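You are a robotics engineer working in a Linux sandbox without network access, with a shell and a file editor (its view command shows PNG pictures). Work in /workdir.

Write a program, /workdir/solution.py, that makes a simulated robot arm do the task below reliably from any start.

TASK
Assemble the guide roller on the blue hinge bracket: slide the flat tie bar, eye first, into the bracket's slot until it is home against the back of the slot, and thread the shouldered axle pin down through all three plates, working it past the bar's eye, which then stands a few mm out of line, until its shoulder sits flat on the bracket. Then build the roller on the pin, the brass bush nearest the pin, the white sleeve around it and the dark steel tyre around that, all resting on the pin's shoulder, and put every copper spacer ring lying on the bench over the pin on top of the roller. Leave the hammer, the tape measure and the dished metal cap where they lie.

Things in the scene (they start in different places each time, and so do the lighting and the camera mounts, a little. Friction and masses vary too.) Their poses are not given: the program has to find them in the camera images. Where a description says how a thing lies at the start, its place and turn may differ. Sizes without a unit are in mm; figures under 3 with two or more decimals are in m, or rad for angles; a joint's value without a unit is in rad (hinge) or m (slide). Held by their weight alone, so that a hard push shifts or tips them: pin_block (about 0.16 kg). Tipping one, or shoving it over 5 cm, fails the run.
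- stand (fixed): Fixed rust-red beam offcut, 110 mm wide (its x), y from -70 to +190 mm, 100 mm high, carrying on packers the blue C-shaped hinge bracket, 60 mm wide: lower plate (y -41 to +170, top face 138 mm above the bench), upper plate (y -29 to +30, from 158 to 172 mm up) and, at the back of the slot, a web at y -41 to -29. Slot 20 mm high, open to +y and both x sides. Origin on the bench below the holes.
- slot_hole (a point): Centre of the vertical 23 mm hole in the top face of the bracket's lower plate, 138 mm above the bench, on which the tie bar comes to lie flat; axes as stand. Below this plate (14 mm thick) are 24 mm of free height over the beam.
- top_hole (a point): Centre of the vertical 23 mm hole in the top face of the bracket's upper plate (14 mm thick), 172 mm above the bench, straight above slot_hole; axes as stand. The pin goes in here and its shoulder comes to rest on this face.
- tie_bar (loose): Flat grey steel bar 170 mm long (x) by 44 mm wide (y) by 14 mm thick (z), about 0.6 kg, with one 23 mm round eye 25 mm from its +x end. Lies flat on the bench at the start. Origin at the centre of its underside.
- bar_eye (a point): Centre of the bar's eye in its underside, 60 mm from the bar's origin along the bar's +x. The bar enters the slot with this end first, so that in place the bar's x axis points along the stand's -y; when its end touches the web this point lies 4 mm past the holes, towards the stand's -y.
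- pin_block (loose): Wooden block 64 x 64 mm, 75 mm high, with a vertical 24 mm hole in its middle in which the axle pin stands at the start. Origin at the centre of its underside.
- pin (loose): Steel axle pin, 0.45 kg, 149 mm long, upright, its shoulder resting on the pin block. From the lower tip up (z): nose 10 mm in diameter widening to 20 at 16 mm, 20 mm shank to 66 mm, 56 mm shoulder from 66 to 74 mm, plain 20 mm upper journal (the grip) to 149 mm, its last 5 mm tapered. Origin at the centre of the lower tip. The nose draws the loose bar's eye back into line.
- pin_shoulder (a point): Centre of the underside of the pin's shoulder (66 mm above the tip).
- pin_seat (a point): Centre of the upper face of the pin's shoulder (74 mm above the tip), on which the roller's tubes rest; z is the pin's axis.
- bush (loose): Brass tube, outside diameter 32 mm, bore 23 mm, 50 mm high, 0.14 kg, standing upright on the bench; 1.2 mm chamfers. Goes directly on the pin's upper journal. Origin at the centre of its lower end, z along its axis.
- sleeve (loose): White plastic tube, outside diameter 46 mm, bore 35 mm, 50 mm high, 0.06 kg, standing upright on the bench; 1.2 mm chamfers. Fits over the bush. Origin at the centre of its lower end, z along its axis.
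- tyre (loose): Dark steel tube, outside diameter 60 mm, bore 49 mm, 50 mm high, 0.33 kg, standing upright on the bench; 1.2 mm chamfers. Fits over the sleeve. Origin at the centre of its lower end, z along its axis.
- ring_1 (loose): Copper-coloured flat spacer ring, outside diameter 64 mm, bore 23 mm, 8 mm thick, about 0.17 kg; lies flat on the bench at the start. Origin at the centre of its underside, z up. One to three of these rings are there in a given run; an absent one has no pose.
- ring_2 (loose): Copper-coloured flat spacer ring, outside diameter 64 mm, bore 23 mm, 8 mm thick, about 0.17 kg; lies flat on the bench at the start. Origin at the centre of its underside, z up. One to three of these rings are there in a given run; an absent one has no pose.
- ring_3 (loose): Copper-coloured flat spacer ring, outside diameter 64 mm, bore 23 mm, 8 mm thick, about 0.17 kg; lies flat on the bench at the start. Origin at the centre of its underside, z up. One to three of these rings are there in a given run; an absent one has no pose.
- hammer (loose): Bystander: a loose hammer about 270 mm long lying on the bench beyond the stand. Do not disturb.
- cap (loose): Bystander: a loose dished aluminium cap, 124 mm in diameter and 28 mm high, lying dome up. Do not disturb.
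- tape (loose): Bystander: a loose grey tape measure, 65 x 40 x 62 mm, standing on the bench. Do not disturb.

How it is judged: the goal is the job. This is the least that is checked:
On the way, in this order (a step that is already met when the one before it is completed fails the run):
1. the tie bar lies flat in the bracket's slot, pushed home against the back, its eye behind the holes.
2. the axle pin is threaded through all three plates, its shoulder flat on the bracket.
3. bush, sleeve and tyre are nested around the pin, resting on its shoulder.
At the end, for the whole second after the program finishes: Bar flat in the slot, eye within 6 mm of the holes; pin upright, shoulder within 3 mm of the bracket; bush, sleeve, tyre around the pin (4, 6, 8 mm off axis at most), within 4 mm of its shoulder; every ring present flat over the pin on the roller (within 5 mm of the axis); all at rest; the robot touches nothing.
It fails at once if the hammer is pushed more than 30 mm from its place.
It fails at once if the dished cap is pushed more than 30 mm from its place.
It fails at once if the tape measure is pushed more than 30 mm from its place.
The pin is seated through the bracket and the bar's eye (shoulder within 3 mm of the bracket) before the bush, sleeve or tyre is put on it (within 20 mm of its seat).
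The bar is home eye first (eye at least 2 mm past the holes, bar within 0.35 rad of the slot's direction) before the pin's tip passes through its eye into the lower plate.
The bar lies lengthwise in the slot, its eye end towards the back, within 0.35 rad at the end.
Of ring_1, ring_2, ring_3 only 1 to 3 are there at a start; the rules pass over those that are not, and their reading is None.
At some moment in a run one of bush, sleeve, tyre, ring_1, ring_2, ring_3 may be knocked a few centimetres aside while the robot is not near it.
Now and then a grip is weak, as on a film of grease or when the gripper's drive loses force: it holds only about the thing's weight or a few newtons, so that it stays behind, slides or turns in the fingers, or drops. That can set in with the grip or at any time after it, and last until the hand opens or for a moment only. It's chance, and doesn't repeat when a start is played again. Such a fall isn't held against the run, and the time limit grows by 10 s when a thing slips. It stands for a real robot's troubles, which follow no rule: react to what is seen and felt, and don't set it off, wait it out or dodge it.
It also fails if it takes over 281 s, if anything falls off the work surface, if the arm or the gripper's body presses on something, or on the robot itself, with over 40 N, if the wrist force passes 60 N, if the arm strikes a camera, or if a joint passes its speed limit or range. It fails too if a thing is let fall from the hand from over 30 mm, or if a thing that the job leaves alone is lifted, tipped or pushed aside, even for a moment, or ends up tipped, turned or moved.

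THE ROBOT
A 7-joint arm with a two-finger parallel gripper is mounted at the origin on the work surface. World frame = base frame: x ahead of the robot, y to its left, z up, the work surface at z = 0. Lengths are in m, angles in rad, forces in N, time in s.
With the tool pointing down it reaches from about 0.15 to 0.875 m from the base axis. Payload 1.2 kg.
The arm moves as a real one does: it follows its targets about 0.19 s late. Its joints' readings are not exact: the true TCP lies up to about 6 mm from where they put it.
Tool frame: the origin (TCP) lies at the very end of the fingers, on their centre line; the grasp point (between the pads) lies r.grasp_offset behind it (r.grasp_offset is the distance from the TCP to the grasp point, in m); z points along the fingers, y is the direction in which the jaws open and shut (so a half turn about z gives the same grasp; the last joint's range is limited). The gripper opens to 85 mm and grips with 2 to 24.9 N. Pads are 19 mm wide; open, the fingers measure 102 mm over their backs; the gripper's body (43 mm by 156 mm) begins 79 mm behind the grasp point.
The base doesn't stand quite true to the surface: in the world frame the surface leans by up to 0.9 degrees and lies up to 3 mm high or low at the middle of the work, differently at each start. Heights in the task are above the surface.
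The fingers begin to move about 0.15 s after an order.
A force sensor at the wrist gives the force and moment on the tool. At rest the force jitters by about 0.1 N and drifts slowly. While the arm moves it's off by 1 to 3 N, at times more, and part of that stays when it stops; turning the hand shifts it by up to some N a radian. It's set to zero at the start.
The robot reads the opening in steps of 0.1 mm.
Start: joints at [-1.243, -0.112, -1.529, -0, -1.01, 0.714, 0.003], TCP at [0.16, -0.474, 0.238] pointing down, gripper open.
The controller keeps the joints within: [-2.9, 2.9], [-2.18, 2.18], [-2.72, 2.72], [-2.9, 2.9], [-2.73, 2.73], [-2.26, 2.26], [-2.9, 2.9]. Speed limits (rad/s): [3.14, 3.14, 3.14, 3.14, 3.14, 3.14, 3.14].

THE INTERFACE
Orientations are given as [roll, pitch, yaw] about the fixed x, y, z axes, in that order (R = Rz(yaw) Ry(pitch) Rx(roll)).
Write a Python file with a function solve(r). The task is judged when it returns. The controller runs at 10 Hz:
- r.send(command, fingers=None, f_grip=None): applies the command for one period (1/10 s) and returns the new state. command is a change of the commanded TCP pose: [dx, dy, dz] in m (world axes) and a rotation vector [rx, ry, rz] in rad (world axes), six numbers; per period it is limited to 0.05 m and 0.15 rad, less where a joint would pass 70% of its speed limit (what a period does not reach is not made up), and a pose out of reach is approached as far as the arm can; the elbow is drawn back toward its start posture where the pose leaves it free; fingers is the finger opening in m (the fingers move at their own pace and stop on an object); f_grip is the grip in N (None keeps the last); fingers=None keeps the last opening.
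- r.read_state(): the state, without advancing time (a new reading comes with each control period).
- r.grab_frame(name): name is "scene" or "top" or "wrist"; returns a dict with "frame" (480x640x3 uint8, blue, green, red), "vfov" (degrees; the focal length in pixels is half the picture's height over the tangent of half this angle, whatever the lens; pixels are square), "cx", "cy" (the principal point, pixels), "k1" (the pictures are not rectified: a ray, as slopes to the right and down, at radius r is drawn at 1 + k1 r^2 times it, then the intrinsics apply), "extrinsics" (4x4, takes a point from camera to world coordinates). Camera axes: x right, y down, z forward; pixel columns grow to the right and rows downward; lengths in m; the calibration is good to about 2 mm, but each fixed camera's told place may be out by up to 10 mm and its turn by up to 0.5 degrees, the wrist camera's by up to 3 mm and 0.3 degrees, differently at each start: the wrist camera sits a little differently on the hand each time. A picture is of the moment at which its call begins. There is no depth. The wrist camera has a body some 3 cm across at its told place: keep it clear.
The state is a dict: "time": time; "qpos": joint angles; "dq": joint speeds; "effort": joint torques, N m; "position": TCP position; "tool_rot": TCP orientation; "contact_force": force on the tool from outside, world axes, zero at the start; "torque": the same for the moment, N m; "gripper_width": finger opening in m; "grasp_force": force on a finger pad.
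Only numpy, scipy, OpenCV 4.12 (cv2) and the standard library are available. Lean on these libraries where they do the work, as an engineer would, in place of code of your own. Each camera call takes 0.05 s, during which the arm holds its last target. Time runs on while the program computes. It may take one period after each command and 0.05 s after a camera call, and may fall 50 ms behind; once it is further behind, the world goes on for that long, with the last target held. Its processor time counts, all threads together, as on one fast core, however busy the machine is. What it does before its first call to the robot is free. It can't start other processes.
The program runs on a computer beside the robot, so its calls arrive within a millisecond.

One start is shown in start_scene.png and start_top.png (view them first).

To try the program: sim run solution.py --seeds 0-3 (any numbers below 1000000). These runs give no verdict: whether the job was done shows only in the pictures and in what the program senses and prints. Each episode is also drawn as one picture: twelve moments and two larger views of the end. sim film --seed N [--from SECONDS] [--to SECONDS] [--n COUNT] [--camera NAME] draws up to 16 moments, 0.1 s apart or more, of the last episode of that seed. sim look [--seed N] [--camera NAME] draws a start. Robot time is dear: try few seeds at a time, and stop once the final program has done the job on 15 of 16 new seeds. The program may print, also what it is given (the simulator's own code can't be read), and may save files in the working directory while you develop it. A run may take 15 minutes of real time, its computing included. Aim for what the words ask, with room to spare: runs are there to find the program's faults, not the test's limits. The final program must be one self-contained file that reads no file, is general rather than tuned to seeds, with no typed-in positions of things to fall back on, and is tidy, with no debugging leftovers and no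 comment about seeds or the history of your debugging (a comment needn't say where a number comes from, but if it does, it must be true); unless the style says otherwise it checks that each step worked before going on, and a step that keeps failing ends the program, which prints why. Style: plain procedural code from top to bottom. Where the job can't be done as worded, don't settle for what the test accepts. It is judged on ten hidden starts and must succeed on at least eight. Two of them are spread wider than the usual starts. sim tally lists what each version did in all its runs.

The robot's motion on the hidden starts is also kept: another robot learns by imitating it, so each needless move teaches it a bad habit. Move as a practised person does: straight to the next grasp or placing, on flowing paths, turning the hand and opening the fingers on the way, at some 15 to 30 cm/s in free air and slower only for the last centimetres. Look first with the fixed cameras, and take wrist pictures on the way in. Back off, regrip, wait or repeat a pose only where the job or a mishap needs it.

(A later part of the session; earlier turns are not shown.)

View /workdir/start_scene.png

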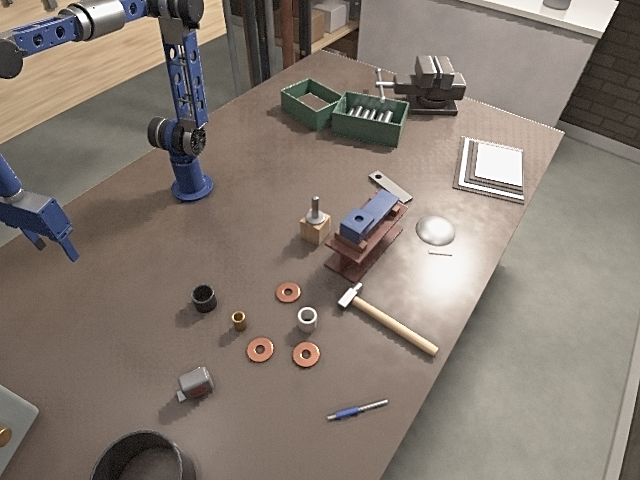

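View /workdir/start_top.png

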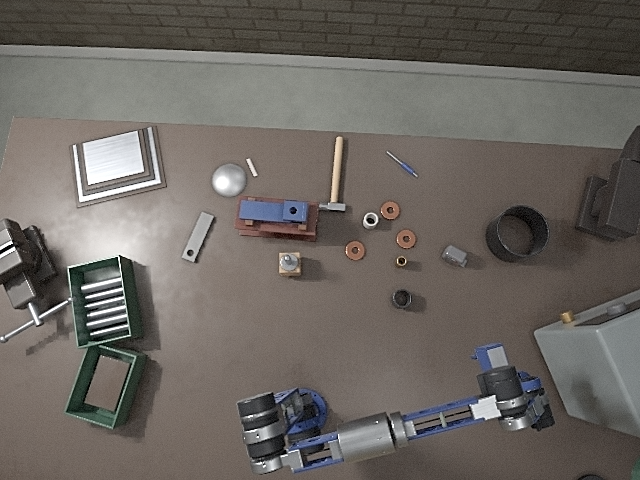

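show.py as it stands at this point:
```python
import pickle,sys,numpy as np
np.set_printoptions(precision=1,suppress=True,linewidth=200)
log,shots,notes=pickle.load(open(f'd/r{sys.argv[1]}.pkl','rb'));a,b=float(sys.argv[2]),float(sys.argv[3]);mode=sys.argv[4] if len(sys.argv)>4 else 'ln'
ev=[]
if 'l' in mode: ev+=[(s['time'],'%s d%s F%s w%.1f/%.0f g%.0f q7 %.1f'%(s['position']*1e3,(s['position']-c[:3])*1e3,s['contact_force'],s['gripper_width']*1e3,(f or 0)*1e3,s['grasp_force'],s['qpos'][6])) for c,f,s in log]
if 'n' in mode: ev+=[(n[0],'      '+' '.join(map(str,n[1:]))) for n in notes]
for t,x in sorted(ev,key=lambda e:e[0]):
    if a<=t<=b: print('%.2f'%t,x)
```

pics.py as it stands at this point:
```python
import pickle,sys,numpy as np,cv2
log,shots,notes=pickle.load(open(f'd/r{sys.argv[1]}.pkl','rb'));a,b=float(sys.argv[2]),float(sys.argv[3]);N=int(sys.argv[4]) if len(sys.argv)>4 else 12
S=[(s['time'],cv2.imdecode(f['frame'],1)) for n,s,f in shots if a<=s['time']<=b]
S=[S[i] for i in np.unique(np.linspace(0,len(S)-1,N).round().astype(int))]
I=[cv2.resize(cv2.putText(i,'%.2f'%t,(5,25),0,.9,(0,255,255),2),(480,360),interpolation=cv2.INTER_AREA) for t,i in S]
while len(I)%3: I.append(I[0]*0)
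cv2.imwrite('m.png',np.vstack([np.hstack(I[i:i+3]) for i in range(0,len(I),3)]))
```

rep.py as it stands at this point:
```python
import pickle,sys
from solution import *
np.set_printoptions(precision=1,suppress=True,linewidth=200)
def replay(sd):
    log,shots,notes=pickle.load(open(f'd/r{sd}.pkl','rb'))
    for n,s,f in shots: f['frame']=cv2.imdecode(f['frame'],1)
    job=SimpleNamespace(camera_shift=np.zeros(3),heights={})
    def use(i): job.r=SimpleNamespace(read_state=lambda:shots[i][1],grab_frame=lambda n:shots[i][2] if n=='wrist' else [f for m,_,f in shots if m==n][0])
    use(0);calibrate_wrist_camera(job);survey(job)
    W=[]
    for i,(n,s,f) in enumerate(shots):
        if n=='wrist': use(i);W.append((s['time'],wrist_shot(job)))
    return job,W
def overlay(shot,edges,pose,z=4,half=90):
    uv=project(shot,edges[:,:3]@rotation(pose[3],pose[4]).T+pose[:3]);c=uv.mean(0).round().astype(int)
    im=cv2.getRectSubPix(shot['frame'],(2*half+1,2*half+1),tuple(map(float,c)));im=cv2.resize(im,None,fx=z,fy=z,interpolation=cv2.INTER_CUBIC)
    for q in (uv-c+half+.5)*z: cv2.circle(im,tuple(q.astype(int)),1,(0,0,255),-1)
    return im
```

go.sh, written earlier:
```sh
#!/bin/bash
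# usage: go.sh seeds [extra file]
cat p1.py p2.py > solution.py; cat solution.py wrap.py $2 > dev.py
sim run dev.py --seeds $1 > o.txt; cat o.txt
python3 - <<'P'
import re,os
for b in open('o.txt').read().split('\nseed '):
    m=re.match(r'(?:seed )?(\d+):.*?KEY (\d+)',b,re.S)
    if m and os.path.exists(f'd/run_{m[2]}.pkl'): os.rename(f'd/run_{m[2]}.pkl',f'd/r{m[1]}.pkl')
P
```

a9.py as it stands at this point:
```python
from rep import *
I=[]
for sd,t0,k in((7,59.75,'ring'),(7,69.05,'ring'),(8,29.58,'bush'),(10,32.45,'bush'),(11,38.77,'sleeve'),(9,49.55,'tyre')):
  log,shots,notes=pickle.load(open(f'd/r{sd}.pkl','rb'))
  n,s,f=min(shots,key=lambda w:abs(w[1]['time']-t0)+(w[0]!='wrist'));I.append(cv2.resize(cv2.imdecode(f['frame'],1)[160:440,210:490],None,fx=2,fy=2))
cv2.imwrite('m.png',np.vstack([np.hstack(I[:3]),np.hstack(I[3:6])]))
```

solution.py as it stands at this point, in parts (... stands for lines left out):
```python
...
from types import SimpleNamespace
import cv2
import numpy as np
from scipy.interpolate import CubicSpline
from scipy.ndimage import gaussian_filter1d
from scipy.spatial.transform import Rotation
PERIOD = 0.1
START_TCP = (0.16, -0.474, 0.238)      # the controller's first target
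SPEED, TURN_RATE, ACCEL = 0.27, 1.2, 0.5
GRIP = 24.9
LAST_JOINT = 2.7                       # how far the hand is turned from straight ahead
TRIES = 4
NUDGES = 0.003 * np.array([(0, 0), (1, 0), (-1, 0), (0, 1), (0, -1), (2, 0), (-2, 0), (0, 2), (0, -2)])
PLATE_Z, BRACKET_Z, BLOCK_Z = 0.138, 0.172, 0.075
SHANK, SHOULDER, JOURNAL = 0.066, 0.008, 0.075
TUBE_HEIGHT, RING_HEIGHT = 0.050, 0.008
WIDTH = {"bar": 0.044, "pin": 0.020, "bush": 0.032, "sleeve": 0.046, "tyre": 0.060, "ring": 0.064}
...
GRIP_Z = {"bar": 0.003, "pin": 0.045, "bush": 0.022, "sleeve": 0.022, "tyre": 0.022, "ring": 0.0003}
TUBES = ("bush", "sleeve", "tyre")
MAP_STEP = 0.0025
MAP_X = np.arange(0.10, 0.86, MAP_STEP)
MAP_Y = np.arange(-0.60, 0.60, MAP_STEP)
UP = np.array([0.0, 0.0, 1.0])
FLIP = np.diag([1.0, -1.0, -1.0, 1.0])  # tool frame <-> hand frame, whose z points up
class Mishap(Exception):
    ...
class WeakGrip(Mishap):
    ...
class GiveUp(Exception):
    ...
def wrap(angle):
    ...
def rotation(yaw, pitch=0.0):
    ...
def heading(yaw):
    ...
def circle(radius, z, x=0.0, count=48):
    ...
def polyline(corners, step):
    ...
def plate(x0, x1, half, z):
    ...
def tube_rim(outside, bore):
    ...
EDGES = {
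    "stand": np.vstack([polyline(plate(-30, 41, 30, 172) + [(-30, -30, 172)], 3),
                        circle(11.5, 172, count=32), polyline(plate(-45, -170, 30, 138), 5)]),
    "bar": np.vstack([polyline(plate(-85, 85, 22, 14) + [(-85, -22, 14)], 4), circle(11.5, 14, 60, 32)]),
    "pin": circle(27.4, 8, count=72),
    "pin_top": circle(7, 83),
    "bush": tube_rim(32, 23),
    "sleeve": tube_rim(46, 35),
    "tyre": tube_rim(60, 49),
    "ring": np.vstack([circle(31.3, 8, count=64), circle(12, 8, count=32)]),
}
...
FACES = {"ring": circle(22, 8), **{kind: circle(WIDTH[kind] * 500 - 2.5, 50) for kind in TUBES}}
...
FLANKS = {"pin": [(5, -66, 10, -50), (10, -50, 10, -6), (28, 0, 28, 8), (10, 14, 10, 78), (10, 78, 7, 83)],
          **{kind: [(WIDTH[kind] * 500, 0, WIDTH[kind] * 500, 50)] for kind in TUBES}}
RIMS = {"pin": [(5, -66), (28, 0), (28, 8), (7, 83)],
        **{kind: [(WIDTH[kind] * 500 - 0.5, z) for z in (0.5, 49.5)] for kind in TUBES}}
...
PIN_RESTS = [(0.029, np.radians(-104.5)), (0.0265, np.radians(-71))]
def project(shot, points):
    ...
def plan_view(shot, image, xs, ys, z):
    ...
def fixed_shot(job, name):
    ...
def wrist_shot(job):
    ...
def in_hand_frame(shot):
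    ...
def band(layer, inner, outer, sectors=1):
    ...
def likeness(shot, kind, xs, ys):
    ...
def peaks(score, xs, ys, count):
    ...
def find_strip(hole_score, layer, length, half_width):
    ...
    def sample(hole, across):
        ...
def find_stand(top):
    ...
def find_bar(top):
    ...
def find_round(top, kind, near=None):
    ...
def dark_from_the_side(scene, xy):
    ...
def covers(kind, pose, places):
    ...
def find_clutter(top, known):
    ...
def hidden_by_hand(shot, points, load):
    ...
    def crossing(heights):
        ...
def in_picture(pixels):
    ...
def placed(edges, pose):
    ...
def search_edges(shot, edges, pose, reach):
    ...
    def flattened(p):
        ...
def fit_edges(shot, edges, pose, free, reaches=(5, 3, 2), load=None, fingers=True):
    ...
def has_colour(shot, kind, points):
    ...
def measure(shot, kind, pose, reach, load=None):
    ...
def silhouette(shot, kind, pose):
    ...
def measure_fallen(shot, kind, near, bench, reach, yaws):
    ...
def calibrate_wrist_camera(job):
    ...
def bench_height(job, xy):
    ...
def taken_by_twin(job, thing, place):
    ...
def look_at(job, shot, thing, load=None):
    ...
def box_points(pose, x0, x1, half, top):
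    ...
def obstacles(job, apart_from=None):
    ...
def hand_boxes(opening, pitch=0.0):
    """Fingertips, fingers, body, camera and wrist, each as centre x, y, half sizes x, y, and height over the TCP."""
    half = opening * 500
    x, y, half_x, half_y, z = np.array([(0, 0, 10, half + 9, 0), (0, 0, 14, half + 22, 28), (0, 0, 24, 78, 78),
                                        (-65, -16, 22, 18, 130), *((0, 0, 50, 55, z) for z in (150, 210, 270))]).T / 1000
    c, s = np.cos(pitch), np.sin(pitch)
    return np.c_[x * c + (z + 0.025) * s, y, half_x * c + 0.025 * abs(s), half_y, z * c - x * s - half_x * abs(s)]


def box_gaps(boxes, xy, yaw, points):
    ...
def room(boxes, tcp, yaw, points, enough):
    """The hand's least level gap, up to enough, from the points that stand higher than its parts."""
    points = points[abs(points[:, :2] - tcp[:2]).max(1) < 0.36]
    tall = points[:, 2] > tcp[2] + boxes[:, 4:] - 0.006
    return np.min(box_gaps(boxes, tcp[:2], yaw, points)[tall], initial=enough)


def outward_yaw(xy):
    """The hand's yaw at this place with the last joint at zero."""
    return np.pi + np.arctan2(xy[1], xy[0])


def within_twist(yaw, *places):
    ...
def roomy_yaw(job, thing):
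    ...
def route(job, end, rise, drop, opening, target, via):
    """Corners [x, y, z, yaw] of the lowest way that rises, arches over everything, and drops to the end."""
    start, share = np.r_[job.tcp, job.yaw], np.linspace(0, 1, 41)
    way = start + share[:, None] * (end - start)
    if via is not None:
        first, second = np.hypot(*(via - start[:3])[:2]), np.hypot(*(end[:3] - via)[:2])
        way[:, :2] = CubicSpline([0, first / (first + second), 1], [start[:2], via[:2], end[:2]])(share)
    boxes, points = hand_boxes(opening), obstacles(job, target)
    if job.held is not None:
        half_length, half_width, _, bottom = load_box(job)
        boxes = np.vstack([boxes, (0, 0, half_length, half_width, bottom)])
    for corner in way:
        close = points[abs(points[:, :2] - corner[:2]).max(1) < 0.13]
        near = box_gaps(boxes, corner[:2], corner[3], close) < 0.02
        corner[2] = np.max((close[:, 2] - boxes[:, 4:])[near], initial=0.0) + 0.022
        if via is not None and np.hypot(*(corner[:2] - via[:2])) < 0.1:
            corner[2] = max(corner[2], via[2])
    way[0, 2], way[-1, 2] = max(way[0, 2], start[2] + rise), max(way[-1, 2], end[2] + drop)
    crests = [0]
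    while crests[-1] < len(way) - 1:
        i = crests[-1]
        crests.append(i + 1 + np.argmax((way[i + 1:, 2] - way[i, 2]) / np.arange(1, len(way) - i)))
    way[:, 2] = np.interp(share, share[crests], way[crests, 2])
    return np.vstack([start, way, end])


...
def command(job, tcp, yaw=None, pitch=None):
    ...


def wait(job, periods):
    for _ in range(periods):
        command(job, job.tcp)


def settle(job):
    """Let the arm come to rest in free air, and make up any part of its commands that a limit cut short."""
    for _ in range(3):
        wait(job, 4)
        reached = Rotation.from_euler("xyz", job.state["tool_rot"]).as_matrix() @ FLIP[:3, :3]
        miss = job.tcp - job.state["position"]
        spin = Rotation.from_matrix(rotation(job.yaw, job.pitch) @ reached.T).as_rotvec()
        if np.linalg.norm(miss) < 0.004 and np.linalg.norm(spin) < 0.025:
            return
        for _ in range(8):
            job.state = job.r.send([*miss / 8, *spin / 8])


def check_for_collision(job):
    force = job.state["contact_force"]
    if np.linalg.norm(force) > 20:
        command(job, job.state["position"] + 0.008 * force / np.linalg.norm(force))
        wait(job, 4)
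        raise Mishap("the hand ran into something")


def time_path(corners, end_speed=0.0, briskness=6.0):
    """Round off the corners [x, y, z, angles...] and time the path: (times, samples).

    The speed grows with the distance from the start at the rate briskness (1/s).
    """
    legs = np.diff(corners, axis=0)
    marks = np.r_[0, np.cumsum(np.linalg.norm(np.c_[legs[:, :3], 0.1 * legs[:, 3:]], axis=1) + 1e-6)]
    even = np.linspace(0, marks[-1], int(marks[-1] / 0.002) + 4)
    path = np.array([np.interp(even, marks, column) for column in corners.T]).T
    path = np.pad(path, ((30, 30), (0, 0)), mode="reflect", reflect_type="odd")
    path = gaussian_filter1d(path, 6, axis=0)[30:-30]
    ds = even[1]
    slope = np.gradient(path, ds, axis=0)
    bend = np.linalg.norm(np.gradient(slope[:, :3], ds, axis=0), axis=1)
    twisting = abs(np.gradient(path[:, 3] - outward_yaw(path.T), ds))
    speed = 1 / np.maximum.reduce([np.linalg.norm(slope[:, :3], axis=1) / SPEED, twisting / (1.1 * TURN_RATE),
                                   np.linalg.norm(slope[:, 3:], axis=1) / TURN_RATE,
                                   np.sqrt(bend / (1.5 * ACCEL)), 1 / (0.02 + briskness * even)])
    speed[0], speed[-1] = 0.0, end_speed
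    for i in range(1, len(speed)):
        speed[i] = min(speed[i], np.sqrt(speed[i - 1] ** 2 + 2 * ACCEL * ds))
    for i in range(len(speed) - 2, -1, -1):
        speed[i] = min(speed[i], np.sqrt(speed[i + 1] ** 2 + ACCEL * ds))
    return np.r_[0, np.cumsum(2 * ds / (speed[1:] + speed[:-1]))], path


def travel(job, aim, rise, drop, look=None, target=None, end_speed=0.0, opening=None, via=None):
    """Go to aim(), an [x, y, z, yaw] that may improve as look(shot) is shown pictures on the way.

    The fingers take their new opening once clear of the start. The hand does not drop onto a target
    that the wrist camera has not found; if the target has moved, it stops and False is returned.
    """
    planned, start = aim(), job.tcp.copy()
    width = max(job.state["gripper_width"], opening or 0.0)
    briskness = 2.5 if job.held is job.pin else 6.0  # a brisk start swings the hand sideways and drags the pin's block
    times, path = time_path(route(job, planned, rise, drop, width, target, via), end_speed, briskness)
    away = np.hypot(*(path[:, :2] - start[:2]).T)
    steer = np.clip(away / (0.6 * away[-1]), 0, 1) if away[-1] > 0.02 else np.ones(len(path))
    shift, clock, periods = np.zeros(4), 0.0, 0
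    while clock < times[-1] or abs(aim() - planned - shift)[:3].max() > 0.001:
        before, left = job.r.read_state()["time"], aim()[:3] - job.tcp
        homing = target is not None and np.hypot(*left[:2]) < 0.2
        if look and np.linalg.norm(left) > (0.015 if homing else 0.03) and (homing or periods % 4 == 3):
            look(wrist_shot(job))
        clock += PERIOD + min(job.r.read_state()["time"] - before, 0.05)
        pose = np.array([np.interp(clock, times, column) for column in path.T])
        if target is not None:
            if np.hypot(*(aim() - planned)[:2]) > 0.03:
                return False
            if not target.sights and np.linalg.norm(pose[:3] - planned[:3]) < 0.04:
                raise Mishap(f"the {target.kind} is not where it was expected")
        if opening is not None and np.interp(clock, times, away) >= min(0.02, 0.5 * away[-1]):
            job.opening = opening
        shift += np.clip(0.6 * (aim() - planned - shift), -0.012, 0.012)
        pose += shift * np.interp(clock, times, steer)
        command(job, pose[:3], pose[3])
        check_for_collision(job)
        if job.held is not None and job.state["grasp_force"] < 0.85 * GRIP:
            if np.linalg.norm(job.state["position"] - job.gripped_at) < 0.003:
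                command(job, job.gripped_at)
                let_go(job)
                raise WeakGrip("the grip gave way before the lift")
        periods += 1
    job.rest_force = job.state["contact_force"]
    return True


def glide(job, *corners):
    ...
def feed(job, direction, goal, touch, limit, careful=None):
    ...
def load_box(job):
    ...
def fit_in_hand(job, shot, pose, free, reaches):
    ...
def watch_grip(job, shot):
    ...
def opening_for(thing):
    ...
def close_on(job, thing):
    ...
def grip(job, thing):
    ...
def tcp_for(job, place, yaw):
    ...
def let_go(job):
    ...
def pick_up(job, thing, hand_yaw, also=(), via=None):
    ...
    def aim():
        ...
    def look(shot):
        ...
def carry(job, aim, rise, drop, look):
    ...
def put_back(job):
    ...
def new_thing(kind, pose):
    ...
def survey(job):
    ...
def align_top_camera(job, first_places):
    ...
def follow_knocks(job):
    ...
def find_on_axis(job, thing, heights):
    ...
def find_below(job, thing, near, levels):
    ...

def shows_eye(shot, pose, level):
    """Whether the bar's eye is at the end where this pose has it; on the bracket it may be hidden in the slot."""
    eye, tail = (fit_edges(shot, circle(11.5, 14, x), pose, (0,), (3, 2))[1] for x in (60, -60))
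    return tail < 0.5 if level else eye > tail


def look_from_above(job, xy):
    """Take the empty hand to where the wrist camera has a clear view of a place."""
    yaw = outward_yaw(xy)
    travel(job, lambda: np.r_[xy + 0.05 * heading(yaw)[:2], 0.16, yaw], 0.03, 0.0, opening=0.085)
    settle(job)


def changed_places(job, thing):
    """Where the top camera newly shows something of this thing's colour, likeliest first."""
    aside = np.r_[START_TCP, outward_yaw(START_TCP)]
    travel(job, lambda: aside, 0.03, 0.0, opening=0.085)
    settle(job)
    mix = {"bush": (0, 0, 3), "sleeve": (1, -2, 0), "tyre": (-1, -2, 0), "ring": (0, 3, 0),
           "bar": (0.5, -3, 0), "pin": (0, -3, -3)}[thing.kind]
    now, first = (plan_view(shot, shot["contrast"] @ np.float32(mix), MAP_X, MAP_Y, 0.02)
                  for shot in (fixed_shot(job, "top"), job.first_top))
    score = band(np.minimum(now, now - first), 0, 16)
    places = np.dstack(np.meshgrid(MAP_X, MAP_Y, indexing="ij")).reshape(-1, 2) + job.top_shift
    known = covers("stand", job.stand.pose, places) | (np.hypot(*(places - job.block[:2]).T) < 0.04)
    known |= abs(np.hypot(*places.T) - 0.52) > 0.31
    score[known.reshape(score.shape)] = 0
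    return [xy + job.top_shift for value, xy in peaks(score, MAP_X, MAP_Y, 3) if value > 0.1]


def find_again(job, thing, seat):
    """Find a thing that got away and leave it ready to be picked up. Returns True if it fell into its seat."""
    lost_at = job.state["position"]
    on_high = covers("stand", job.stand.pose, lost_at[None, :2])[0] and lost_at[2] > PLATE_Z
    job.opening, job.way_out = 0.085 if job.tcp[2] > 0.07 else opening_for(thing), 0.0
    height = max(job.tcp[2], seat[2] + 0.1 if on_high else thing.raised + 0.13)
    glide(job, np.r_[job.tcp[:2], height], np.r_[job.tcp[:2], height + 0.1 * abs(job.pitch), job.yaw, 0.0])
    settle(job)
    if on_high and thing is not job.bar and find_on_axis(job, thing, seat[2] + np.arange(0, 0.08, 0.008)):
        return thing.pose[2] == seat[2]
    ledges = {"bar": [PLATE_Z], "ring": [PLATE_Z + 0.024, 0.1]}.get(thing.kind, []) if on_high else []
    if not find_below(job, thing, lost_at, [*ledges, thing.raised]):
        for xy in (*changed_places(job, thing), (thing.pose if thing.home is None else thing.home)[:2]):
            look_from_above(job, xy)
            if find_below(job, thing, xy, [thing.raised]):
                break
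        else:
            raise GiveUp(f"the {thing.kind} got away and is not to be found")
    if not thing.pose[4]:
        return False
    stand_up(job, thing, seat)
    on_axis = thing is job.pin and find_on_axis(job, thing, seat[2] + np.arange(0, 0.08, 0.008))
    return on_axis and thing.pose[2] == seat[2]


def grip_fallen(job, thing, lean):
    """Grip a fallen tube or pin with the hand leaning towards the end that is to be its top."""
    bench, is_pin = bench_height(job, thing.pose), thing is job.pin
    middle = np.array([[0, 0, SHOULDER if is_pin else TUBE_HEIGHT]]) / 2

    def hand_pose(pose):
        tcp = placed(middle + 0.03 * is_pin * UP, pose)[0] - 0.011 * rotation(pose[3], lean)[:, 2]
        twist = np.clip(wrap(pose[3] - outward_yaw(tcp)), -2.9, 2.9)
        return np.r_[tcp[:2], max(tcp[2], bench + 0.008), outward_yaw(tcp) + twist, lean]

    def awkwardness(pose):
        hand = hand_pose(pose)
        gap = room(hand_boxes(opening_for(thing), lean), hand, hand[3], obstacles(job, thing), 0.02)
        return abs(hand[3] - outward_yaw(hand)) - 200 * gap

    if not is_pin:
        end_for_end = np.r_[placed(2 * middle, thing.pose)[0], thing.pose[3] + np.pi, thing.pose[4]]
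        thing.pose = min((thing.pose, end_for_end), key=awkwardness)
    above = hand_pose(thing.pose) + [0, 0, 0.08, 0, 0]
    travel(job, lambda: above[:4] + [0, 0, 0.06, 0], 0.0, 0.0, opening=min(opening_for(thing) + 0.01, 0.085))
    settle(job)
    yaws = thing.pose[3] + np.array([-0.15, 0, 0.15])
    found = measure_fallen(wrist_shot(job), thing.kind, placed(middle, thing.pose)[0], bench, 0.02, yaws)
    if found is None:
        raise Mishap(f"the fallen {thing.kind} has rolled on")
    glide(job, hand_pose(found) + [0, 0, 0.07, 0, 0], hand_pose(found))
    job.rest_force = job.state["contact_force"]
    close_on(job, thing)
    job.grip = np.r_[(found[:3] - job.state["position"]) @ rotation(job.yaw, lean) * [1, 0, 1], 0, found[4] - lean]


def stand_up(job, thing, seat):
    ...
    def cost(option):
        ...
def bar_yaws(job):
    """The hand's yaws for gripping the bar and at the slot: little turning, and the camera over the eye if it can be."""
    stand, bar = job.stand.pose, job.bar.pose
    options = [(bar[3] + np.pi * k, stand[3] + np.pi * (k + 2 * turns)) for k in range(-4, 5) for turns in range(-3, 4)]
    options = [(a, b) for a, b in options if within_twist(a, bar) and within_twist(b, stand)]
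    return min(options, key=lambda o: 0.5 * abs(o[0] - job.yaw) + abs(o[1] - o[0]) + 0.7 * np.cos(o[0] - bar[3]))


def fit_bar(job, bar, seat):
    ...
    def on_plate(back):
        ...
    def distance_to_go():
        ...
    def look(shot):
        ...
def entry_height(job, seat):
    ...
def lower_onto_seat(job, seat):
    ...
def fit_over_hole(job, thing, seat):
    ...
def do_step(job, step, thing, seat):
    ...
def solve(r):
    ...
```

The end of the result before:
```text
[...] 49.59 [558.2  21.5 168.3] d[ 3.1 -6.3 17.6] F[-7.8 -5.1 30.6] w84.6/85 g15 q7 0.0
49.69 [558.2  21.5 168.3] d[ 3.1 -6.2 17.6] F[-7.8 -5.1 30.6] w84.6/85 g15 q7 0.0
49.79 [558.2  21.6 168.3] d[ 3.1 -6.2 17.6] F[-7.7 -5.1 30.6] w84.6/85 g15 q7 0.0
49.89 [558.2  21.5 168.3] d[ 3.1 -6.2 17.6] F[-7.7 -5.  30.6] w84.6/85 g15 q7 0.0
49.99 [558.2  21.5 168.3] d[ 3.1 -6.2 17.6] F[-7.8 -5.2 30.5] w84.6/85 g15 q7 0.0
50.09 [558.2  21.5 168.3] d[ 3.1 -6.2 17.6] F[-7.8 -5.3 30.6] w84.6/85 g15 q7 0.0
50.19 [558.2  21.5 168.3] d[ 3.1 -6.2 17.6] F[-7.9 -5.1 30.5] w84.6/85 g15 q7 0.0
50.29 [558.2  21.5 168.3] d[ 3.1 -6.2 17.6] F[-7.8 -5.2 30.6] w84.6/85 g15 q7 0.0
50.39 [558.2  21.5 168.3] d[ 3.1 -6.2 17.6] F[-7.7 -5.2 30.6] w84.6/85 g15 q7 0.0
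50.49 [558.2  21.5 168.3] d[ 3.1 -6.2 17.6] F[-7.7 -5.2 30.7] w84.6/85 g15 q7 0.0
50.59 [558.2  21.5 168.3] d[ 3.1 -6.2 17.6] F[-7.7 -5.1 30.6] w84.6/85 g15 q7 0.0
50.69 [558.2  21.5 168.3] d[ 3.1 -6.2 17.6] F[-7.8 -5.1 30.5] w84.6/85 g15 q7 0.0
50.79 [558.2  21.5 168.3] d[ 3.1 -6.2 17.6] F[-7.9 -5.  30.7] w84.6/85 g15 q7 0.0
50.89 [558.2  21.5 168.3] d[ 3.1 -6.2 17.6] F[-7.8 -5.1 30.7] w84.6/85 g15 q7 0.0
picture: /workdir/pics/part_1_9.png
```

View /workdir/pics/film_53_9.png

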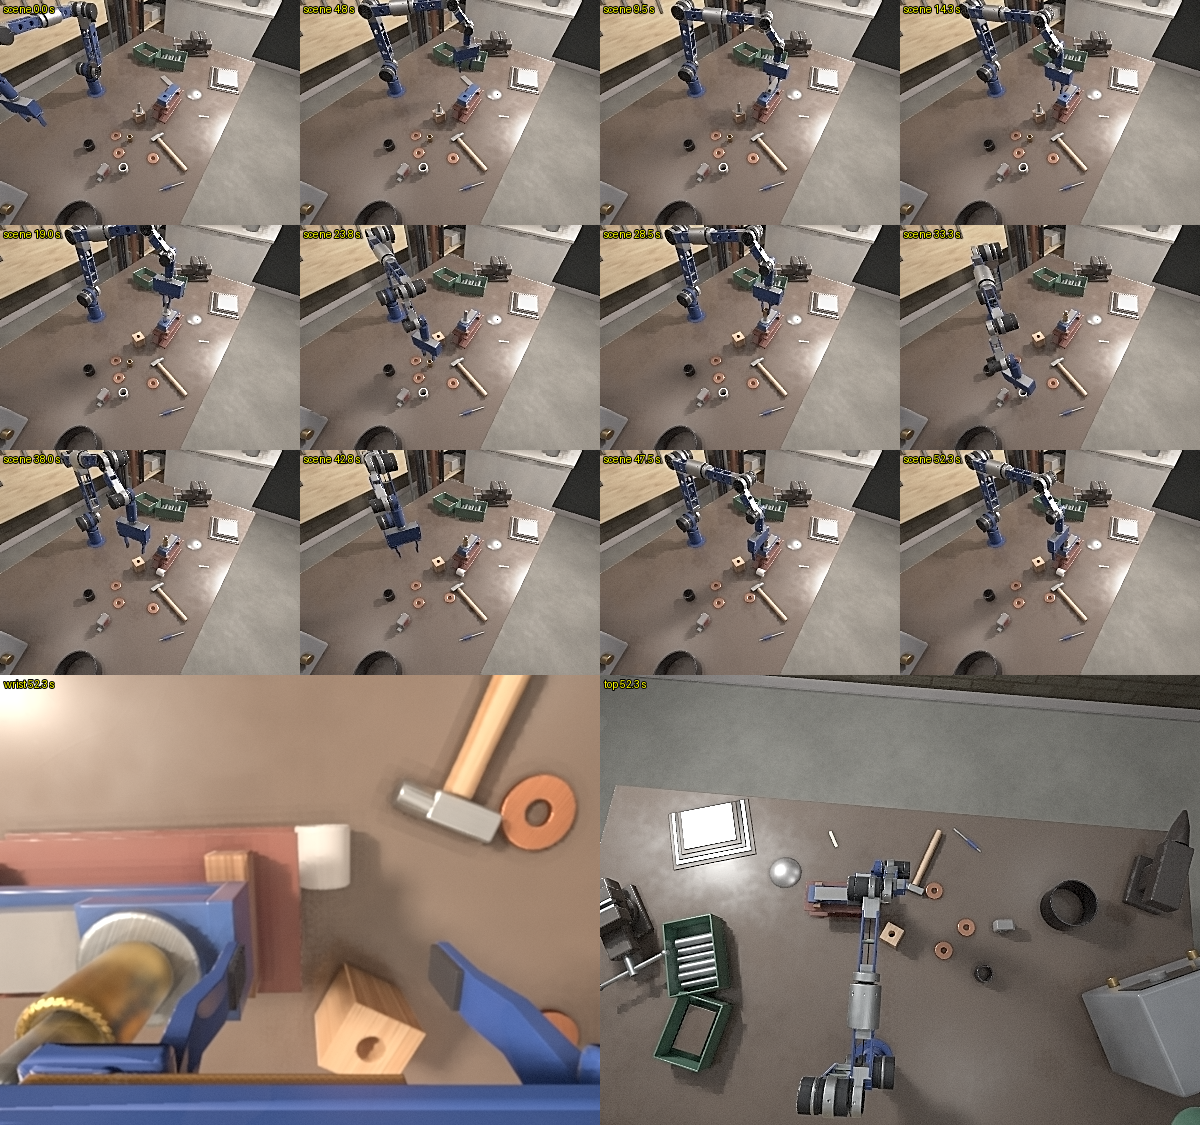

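```bash
cd /workdir && python3 - <<'E'
s=open('p2.py').read()
def rep(a,b):
    global s
    assert s.count(a)==1,a
    s=s.replace(a,b)
rep('''def time_path(corners, end_speed=0.0, briskness=6.0):
    """Round off the corners [x, y, z, angles...] and time the path: (times, samples).

    The speed grows with the distance from the start at the rate briskness (1/s).
    """''','''def time_path(corners, end_speed=0.0):
    """Round off the corners [x, y, z, angles...] and time the path: (times, samples)."""''')
rep("1 / (0.02 + briskness * even)])","1 / (0.02 + 6 * even)])")
rep('''    briskness = 2.5 if job.held is job.pin else 6.0  # a brisk start swings the hand sideways and drags the pin's block
    times, path = time_path(route(job, planned, rise, drop, width, target, via), end_speed, briskness)
''','''    times, path = time_path(route(job, planned, rise, drop, width, target, via), end_speed)
''')
rep('''def outward_yaw(xy):''','''def clear_height(boxes, xy, yaw, points):
    """The lowest height of the TCP at which a hand at this place passes well over the points."""
    points = points[abs(points[:, :2] - xy).max(1) < 0.13]
    near = box_gaps(boxes, xy, yaw, points) < 0.02
    return np.max((points[:, 2] - boxes[:, 4:])[near], initial=0.0) + 0.022


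def outward_yaw(xy):''')
rep('''        close = points[abs(points[:, :2] - corner[:2]).max(1) < 0.13]
        near = box_gaps(boxes, corner[:2], corner[3], close) < 0.02
        corner[2] = np.max((close[:, 2] - boxes[:, 4:])[near], initial=0.0) + 0.022
''','''        corner[2] = clear_height(boxes, corner[:2], corner[3], points)
''')
# settle: never push against something
a=s.index('def settle(job):'); b=s.index('def check_for_collision'); c=s.index('def time_path')
settle,check=s[a:b],s[b:c]
settle=settle.replace('''        wait(job, 4)
        reached''','''        wait(job, 4)
        check_for_collision(job, 10.0)
        reached''')
check=check.replace("def check_for_collision(job):","def check_for_collision(job, limit=20.0):").replace("> 20:","> limit:")
s=s[:a]+check+settle+s[c:]
rep('''def look_from_above(job, xy):
    """Take the empty hand to where the wrist camera has a clear view of a place."""
    yaw = outward_yaw(xy)
    travel(job, lambda: np.r_[xy + 0.05 * heading(yaw)[:2], 0.16, yaw], 0.03, 0.0, opening=0.085)
    settle(job)
''','''def hover(job, xy, z, yaw):
    """Take the open hand to a place, or as far over it as it takes to stay clear, and let it come to rest."""
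    z = max(z, clear_height(hand_boxes(0.085), xy, yaw, obstacles(job)))
    travel(job, lambda: np.r_[xy, z, yaw], 0.02, 0.0, opening=0.085)
    settle(job)
''')
rep('''    aside = np.r_[START_TCP, outward_yaw(START_TCP)]
    travel(job, lambda: aside, 0.03, 0.0, opening=0.085)
    settle(job)
''','''    hover(job, np.array(START_TCP[:2]), START_TCP[2], outward_yaw(START_TCP))
''')
rep('''            look_from_above(job, xy)
''','''            hover(job, xy + 0.05 * heading(outward_yaw(xy))[:2], 0.16, outward_yaw(xy))
''')
rep('''    def awkwardness(pose):
        hand = hand_pose(pose)
        gap = room(hand_boxes(opening_for(thing), lean), hand, hand[3], obstacles(job, thing), 0.02)
        return abs(hand[3] - outward_yaw(hand)) - 200 * gap
''','''    def gap(hand):
        return room(hand_boxes(opening_for(thing), lean), hand, hand[3], obstacles(job, thing), 0.02)

    def awkwardness(pose):
        hand = hand_pose(pose)
        return abs(hand[3] - outward_yaw(hand)) - 200 * gap(hand)
''')
rep('''    above = hand_pose(thing.pose) + [0, 0, 0.08, 0, 0]
    travel(job, lambda: above[:4] + [0, 0, 0.06, 0], 0.0, 0.0, opening=min(opening_for(thing) + 0.01, 0.085))
    settle(job)
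''','''    hand = hand_pose(thing.pose)
    if gap(hand) < -0.004:
        raise GiveUp(f"the {thing.kind} has fallen where the hand has no room to pick it up")
    hover(job, hand[:2], hand[2] + 0.14, hand[3])
    job.opening = opening_for(thing)
''')
open('p2.py','w').write(s)
E
cat p1.py p2.py > solution.py; awk 'length>120{print FILENAME":"FNR": "length}' solution.py; python3 -m pyflakes solution.py 2>&1 | head; grep -n "def settle" -A16 p2.py
```

```text
solution.py:540: 121
solution.py:1083: 121
132:def settle(job):
133-    """Let the arm come to rest in free air, and make up any part of its commands that a limit cut short."""
134-    for _ in range(3):
135-        wait(job, 4)
136-        check_for_collision(job, 10.0)
137-        reached = Rotation.from_euler("xyz", job.state["tool_rot"]).as_matrix() @ FLIP[:3, :3]
138-        miss = job.tcp - job.state["position"]
139-        spin = Rotation.from_matrix(rotation(job.yaw, job.pitch) @ reached.T).as_rotvec()
140-        if np.linalg.norm(miss) < 0.004 and np.linalg.norm(spin) < 0.025:
141-            return
142-        for _ in range(8):
143-            job.state = job.r.send([*miss / 8, *spin / 8])
144-
145-
146-def time_path(corners, end_speed=0.0):
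147-    """Round off the corners [x, y, z, angles...] and time the path: (times, samples)."""
148-    legs = np.diff(corners, axis=0)
```

```bash
cd /workdir && python3 - <<'E'
s=open('p2.py').read()
def rep(a,b):
    global s
    assert s.count(a)==1,a
    s=s.replace(a,b)
rep("check_for_collision(job, 10.0)","check_for_collision(job, 12.0)")
rep("    job.opening = opening_for(thing)\n","    job.opening = min(opening_for(thing) + 0.01, 0.085)\n")
rep('''    x, y, half_x, half_y, z = np.array([(0, 0, 10, half + 9, 0), (0, 0, 14, half + 22, 28), (0, 0, 24, 78, 78),
                                        (-65, -16, 22, 18, 130), *((0, 0, 50, 55, z) for z in (150, 210, 270))]).T / 1000
''','''    boxes = [(0, 0, 10, half + 9, 0), (0, 0, 14, half + 22, 28), (0, 0, 24, 78, 78), (-65, -16, 22, 18, 130),
             *((0, 0, 50, 55, z) for z in (150, 210, 270))]
    x, y, half_x, half_y, z = np.array(boxes).T / 1000
''')
rep("at the slot: little turning, and the camera over the eye if it can be.","at the slot: little turning, with the eye in view if it can be.")
open('p2.py','w').write(s)
E
sed -i "s/^DROPS=.*/DROPS={'sleeve':.10,'bush':.10}/" x_drop.py; ./go.sh 3 x_drop.py; awk 'length>120{print FILENAME":"FNR": "length}' solution.py
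```

```text
seed 3: ran (33.67 s, 0.97 s of it while the program computed)
  peaks (forces smoothed over 0.04 s; joint_speed as a share of its limit): {'wrist_N': 17.0, 'joint_speed': 0.38}
  printed:
    DROP bush 26.6083 [ 0.6414 -0.2225  0.1186]
    27.2 s: the bush slipped out of the fingers
    30.5 s: the fingers did not close on the bush
      fallen 32.3 [ 0.5859 -0.1535  0.0118 -0.0126 -1.5708]
    Stopped: the bush has fallen where the hand has no room to pick it up
    bar 2.9 | bar> 0.0 | pin 1.0
    KEY 2307239 T 32.2833
    WEAK [(27.0, 0.0, 35.0), (27.1, 0.0, 32.2), (27.2, 0.0, 20.9), (30.5, 3.6, 0.4)] 4
seed 3 drawn, picture: /workdir/pics/film_54_3.png
1 run
```

```bash
cd /workdir && python3 show.py 3 26 33 n | cut -c1-150;python3 show.py 3 29 31 l | cut -c1-150; python3 pics.py 3 26.5 33 12
```

View /workdir/m.png

```text
26.41       hand [   -0.3     0.2   -23.1 -3141.6     0. ] 0.82
26.86       hand [   -0.3     0.2   -26.9 -3141.6     0. ] 0.87
27.71       bush [ 568.5 -156.2   -3.3    0.     0. ]
28.06       bush [ 568.  -156.1   -3.9    0.     0. ]
28.51       bush [ 567.9 -157.8   -3.9    0.     0. ]
28.96       bush [ 566.  -161.4   -3.9    0.     0. ]
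29.06 [ 568.9 -158.5   94.3] d[ 2.2  1.4 38. ] F[ 0.3 -0.  -0.7] w54.0/54 g0 q7 1.3
29.21 [ 567.5 -161.5   67.8] d[ 1.3 -0.8 29.6] F[-0.2  0.  -0.8] w54.0/54 g0 q7 1.3
29.36 [ 566.2 -160.6   46.7] d[ 0.2  0.4 20.8] F[ 0.2 -0.2  0. ] w54.0/54 g0 q7 1.3
29.46 [ 565.6 -159.3   35.9] d[-0.4  1.9 15. ] F[-0.1  0.2 -0.2] w54.0/54 g0 q7 1.3
29.56 [ 567.2 -158.1   27.1] d[1.2 3.2 8.5] F[ 0.5  1.  -0.5] w54.0/54 g0 q7 1.3
29.66 [ 567.1 -159.3   25.8] d[1.1 2.  8.1] F[-0.8  0.4 11.9] w54.0/54 g6 q7 1.3
29.76 [ 567.1 -159.7   25.8] d[1.2 1.6 8. ] F[-1.7  0.7 14.9] w54.0/0 g8 q7 1.3
29.86 [ 566.  -159.8   25.6] d[ 0.   1.5 -0.4] F[-3.7  0.8 16.5] w51.2/0 g8 q7 1.2
29.96 [ 565.7 -160.7   25.9] d[-0.3  0.6 -0.2] F[-2.3  0.5 12.2] w39.9/0 g6 q7 1.2
30.06 [ 567.  -161.7   26.2] d[ 1.1 -0.4  0.2] F[0.7 0.1 8.2] w27.3/0 g6 q7 1.2
30.16 [ 569.9 -160.8   26.6] d[3.9 0.5 0.5] F[ 0.5 -1.5  6.5] w14.2/0 g3 q7 1.2
30.26 [ 570.1 -160.8   26.6] d[4.2 0.5 0.5] F[1.  0.1 6.7] w2.8/0 g3 q7 1.3
30.36 [ 570.2 -160.8   26.6] d[4.2 0.5 0.5] F[ 1.2 -0.3  6.7] w0.5/0 g4 q7 1.3
30.46 [ 570.2 -160.7   26.6] d[4.2 0.6 0.5] F[ 1.2 -0.3  6.6] w0.4/0 g4 q7 1.3
30.56 [ 570.2 -160.7   26.6] d[ 4.2  0.5 -1.1] F[ 1.1 -0.2  6.5] w0.4/54 g4 q7 1.3
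30.66 [ 568.9 -160.6   26.6] d[ 3.   0.7 -4.6] F[ 0.6 -0.9  5.7] w3.2/54 g3 q7 1.3
30.76 [ 563.4 -160.7   26.7] d[ -2.5   0.6 -11.4] F[-1.1 -0.5  2.9] w14.5/54 g2 q7 1.3
30.86 [ 561.8 -162.3   28.8] d[ -4.2  -1.  -21. ] F[ 0.1  0.1 -0.7] w27.4/54 g0 q7 1.3
30.96 [ 563.4 -161.8   38.1] d[ -2.5  -0.5 -28.3] F[ 0.3  0.4 -0.4] w40.3/54 g0 q7 1.3
```

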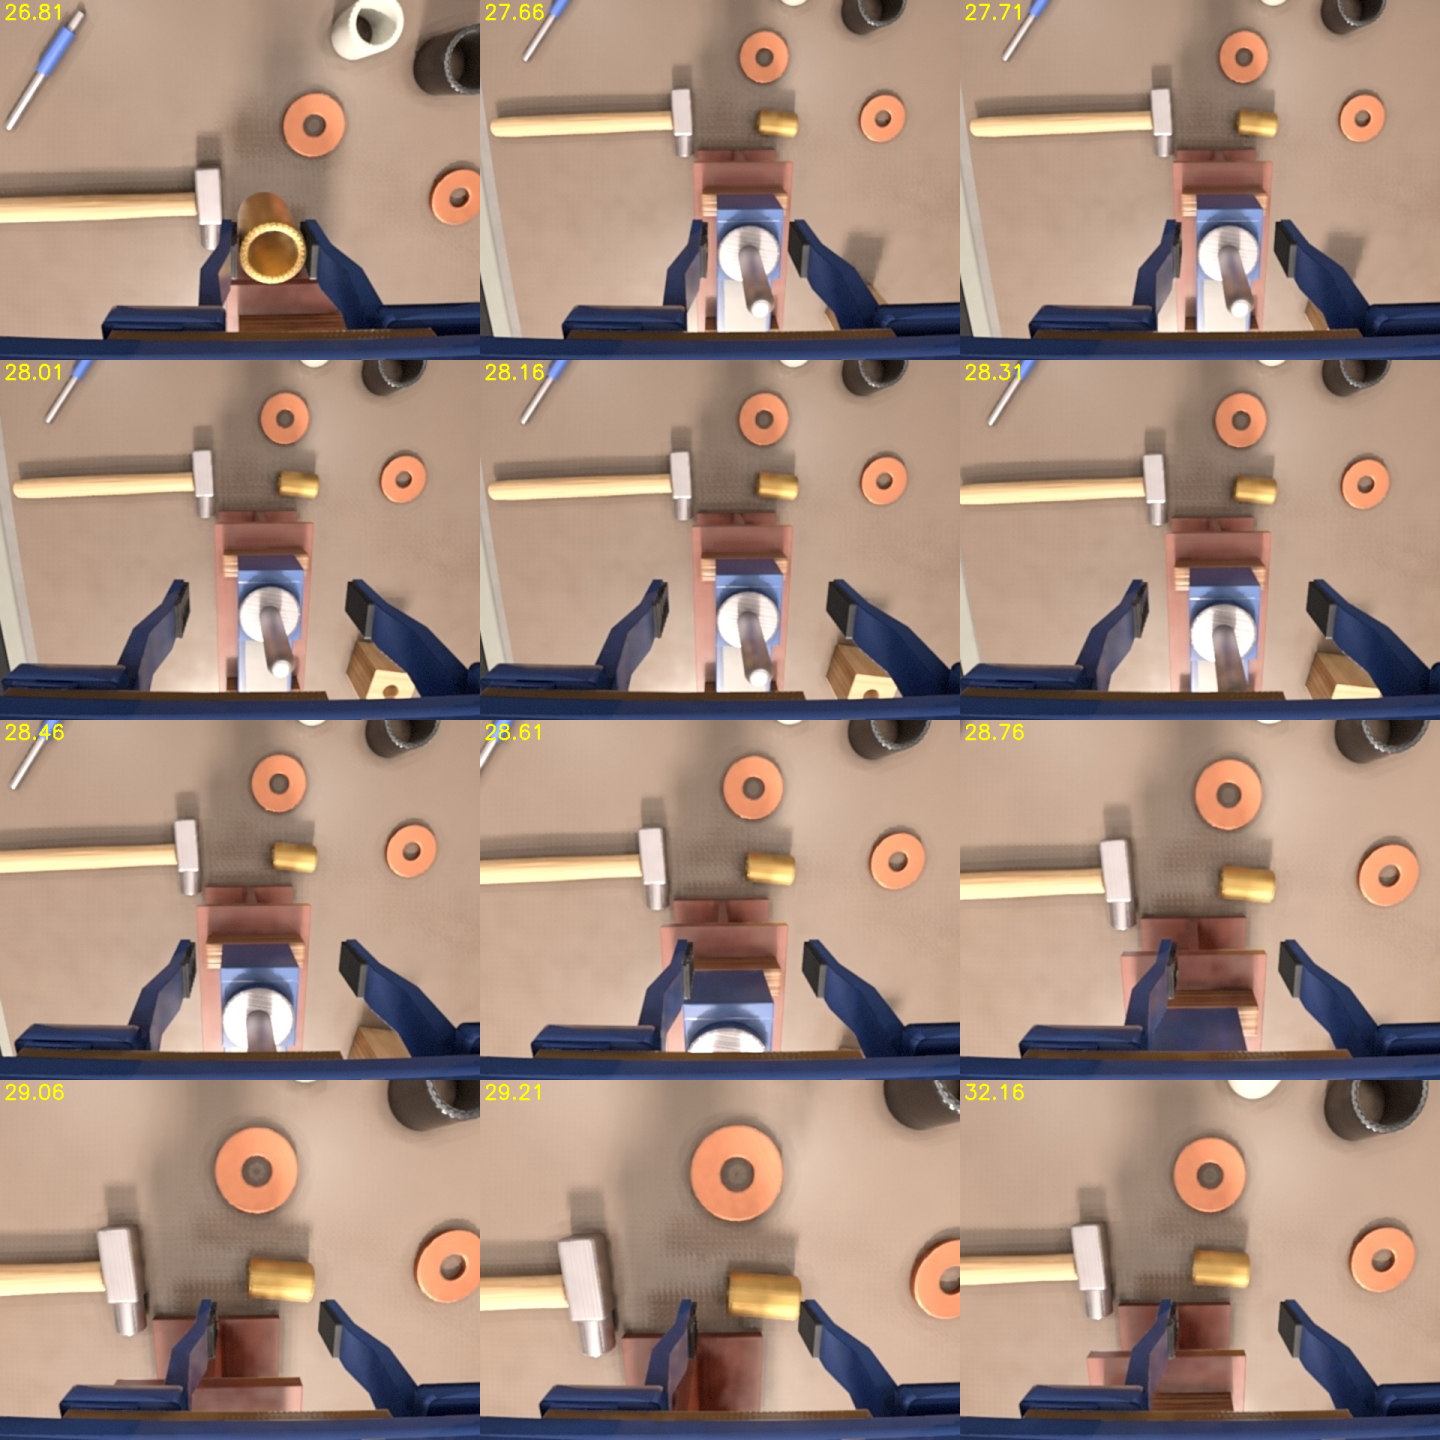

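```bash
cd /workdir && cat > t_up.py <<'E'
from rep import *
import solution as S
def agree(shot,kind,p): return fit_edges(shot,EDGES[kind],p,(0,1),(2,))[1]
for sd in (3,7,8,10,11,12):
    job,W=replay(sd); log,shots,notes=pickle.load(open(f'd/r{sd}.pkl','rb'))
    out={}
    for n in notes:
        if n[1] in TUBES:
            t,sh=max([w for w in W if w[0]<=n[0]],key=lambda w:w[0]); p=n[2]/1000
            d=np.linalg.norm(p[:3]-sh['extrinsics'][:3,3])
            if d<0.5: out.setdefault(n[1],[]).append('%.0f:%.2f/%.2f'%(t,d,agree(sh,n[1],p)))
    for k,v in out.items(): print(sd,k,*v[-14:])
E
python3 t_up.py
```

```text
3 tyre 2:0.41/0.65 3:0.40/0.69 3:0.43/0.77
3 sleeve 3:0.44/0.56
3 bush 24:0.40/0.83 24:0.36/0.79 24:0.33/0.77 24:0.30/0.82 24:0.28/0.89 24:0.26/0.92 25:0.25/0.78 25:0.23/0.88 28:0.43/0.48 28:0.44/0.45 28:0.39/0.39 29:0.28/0.40
7 bush 2:0.49/0.94 2:0.42/0.85 3:0.40/0.77 3:0.41/0.85 4:0.47/0.97 24:0.35/0.95 24:0.33/0.93 24:0.30/0.83 25:0.28/0.69 25:0.26/0.69 25:0.24/0.66 32:0.19/0.55
7 tyre 4:0.47/0.78 43:0.33/0.73 43:0.31/0.69 43:0.28/0.75 43:0.26/0.75 43:0.24/0.77 50:0.19/0.54
7 sleeve 4:0.45/0.57 33:0.48/0.62 33:0.44/0.62 33:0.40/0.65 33:0.37/0.73 34:0.33/0.58 34:0.30/0.53 34:0.27/0.56 34:0.25/0.51 34:0.23/0.56 40:0.19/0.59
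8 sleeve 1:0.45/0.86 2:0.43/0.88 2:0.41/0.62 3:0.41/0.56 3:0.45/0.62 33:0.30/0.43 34:0.27/0.55 34:0.27/0.53 34:0.26/0.69 34:0.24/0.68 41:0.19/0.74
8 tyre 2:0.45/0.80 3:0.41/0.86 3:0.40/0.78 4:0.43/0.79 43:0.33/0.71 43:0.30/0.77 43:0.28/0.77 43:0.27/0.68 43:0.26/0.69 44:0.25/0.75 50:0.19/0.63
8 bush 3:0.49/0.98 3:0.43/0.97 4:0.40/0.70 23:0.44/0.88 23:0.42/0.88 23:0.38/0.88 23:0.35/0.76 23:0.32/0.78 23:0.30/0.83 24:0.28/0.85 24:0.25/0.90 24:0.23/0.82 31:0.25/0.52
10 tyre 1:0.44/0.90 2:0.42/0.80 2:0.40/0.77 44:0.41/0.81 44:0.38/0.78 44:0.35/0.78 44:0.33/0.81 45:0.30/0.74 45:0.29/0.83 45:0.27/0.79 45:0.25/0.75 52:0.19/0.70
10 bush 23:0.35/0.70 23:0.32/0.67 23:0.29/0.70 23:0.27/0.80 23:0.25/0.80 23:0.23/0.84 26:0.28/0.77 26:0.28/0.78 26:0.28/0.75 26:0.28/0.76 26:0.28/0.80 27:0.26/0.75 27:0.24/0.82 34:0.25/0.69
10 sleeve 3:0.45/0.62 35:0.36/0.49 35:0.34/0.46 35:0.31/0.46 36:0.28/0.47 36:0.27/0.55 36:0.25/0.72 36:0.24/0.73 42:0.19/0.72
11 sleeve 1:0.48/0.86 2:0.45/0.54 2:0.41/0.50 3:0.41/0.47 3:0.45/0.49 31:0.38/0.52 32:0.34/0.54 32:0.31/0.48 32:0.29/0.49 32:0.27/0.42 32:0.24/0.46 40:0.25/0.64
11 tyre 2:0.45/0.54 3:0.41/0.55 3:0.41/0.56 4:0.46/0.60 41:0.47/0.79 41:0.44/0.79 41:0.40/0.76 42:0.37/0.65 42:0.33/0.63 42:0.30/0.66 42:0.28/0.72 42:0.25/0.77 42:0.23/0.71 48:0.19/0.51
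11 bush 4:0.47/0.64 22:0.49/0.82 22:0.46/0.88 22:0.42/0.81 23:0.38/0.73 23:0.34/0.76 23:0.31/0.73 23:0.28/0.70 23:0.26/0.56 23:0.23/0.62 29:0.19/0.59
12 bush 2:0.44/0.94 3:0.41/0.77 24:0.31/0.70 24:0.29/0.72 24:0.27/0.72 24:0.26/0.80 25:0.25/0.78 25:0.24/0.74 32:0.18/0.55
12 tyre 2:0.44/0.96 3:0.41/0.76 3:0.40/0.70 4:0.43/0.76 44:0.32/0.75 44:0.30/0.71 44:0.28/0.77 44:0.27/0.64 44:0.26/0.72 44:0.24/0.64 51:0.19/0.56
12 sleeve 3:0.45/0.88 3:0.41/0.72 34:0.33/0.50 34:0.30/0.44 34:0.28/0.47 34:0.27/0.54 34:0.25/0.53 35:0.24/0.59 41:0.18/0.59
```

```bash
cd /workdir && cat > t_up.py <<'E'
from rep import *
import solution as S
def agree(shot,kind,p): return fit_edges(shot,EDGES[kind],p,(0,1),(2,))[1]
for sd in (3,7,8,10,11,12):
    job,W=replay(sd); log,shots,notes=pickle.load(open(f'd/r{sd}.pkl','rb'))
    out={}
    for n in notes:
        if n[1] in TUBES and n[0]>10 and n[2][2]<30:
            t,sh=max([w for w in W if w[0]<=n[0]],key=lambda w:w[0]); p=n[2]/1000
            d=np.linalg.norm(p[:3]-sh['extrinsics'][:3,3])
            if .27<d<0.45:
                f=measure_fallen(sh,n[1],p,p[2],.06,np.radians(np.arange(0,180,8)))
                a=0 if f is None else fit_edges(sh,silhouette(sh,n[1],f),f,(0,1,3),(2,))[1]
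                out.setdefault(n[1],[]).append('%.0f:%.2f/%.2f'%(t,agree(sh,n[1],p),a))
    for k,v in out.items(): print(sd,k,*v[-14:])
E
python3 t_up.py
```

```text
3 bush 24:0.83/0.44 24:0.79/0.00 24:0.77/0.50 24:0.82/0.49 24:0.89/0.43 28:0.48/0.61 28:0.45/0.87 28:0.39/0.79 29:0.40/0.92
7 bush 24:0.95/0.00 24:0.93/0.48 24:0.83/0.39 25:0.69/0.44
7 sleeve 33:0.62/0.60 33:0.65/0.57 33:0.73/0.52 34:0.58/0.42 34:0.53/0.00 34:0.56/0.00
7 tyre 43:0.73/0.00 43:0.69/0.42 43:0.75/0.48
8 bush 23:0.88/0.00 23:0.88/0.00 23:0.88/0.00 23:0.76/0.00 23:0.78/0.00 23:0.83/0.00 24:0.85/0.00
8 sleeve 33:0.43/0.00 34:0.55/0.00
8 tyre 43:0.71/0.00 43:0.77/0.00 43:0.77/0.00 43:0.68/0.00
10 bush 22:0.80/0.49 22:0.80/0.48 22:0.77/0.40 23:0.70/0.00 23:0.67/0.00 23:0.70/0.00 23:0.80/0.00 26:0.77/0.00 26:0.78/0.00 26:0.75/0.00 26:0.76/0.00 26:0.80/0.00
10 sleeve 35:0.49/0.00 35:0.46/0.00 35:0.46/0.00 36:0.47/0.00
10 tyre 44:0.81/0.58 44:0.78/0.00 44:0.78/0.51 44:0.81/0.48 45:0.74/0.44 45:0.83/0.51 45:0.79/0.46
11 bush 22:0.81/0.00 23:0.73/0.37 23:0.76/0.47 23:0.73/0.00 23:0.70/0.00
11 sleeve 31:0.52/0.50 32:0.54/0.46 32:0.48/0.42 32:0.49/0.00
11 tyre 41:0.79/0.00 41:0.76/0.00 42:0.65/0.00 42:0.63/0.46 42:0.66/0.44 42:0.72/0.45
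12 bush 24:0.70/0.00 24:0.72/0.00 24:0.72/0.00
12 sleeve 34:0.50/0.00 34:0.44/0.00 34:0.47/0.00
12 tyre 44:0.75/0.46 44:0.71/0.42 44:0.77/0.00 44:0.64/0.00
```

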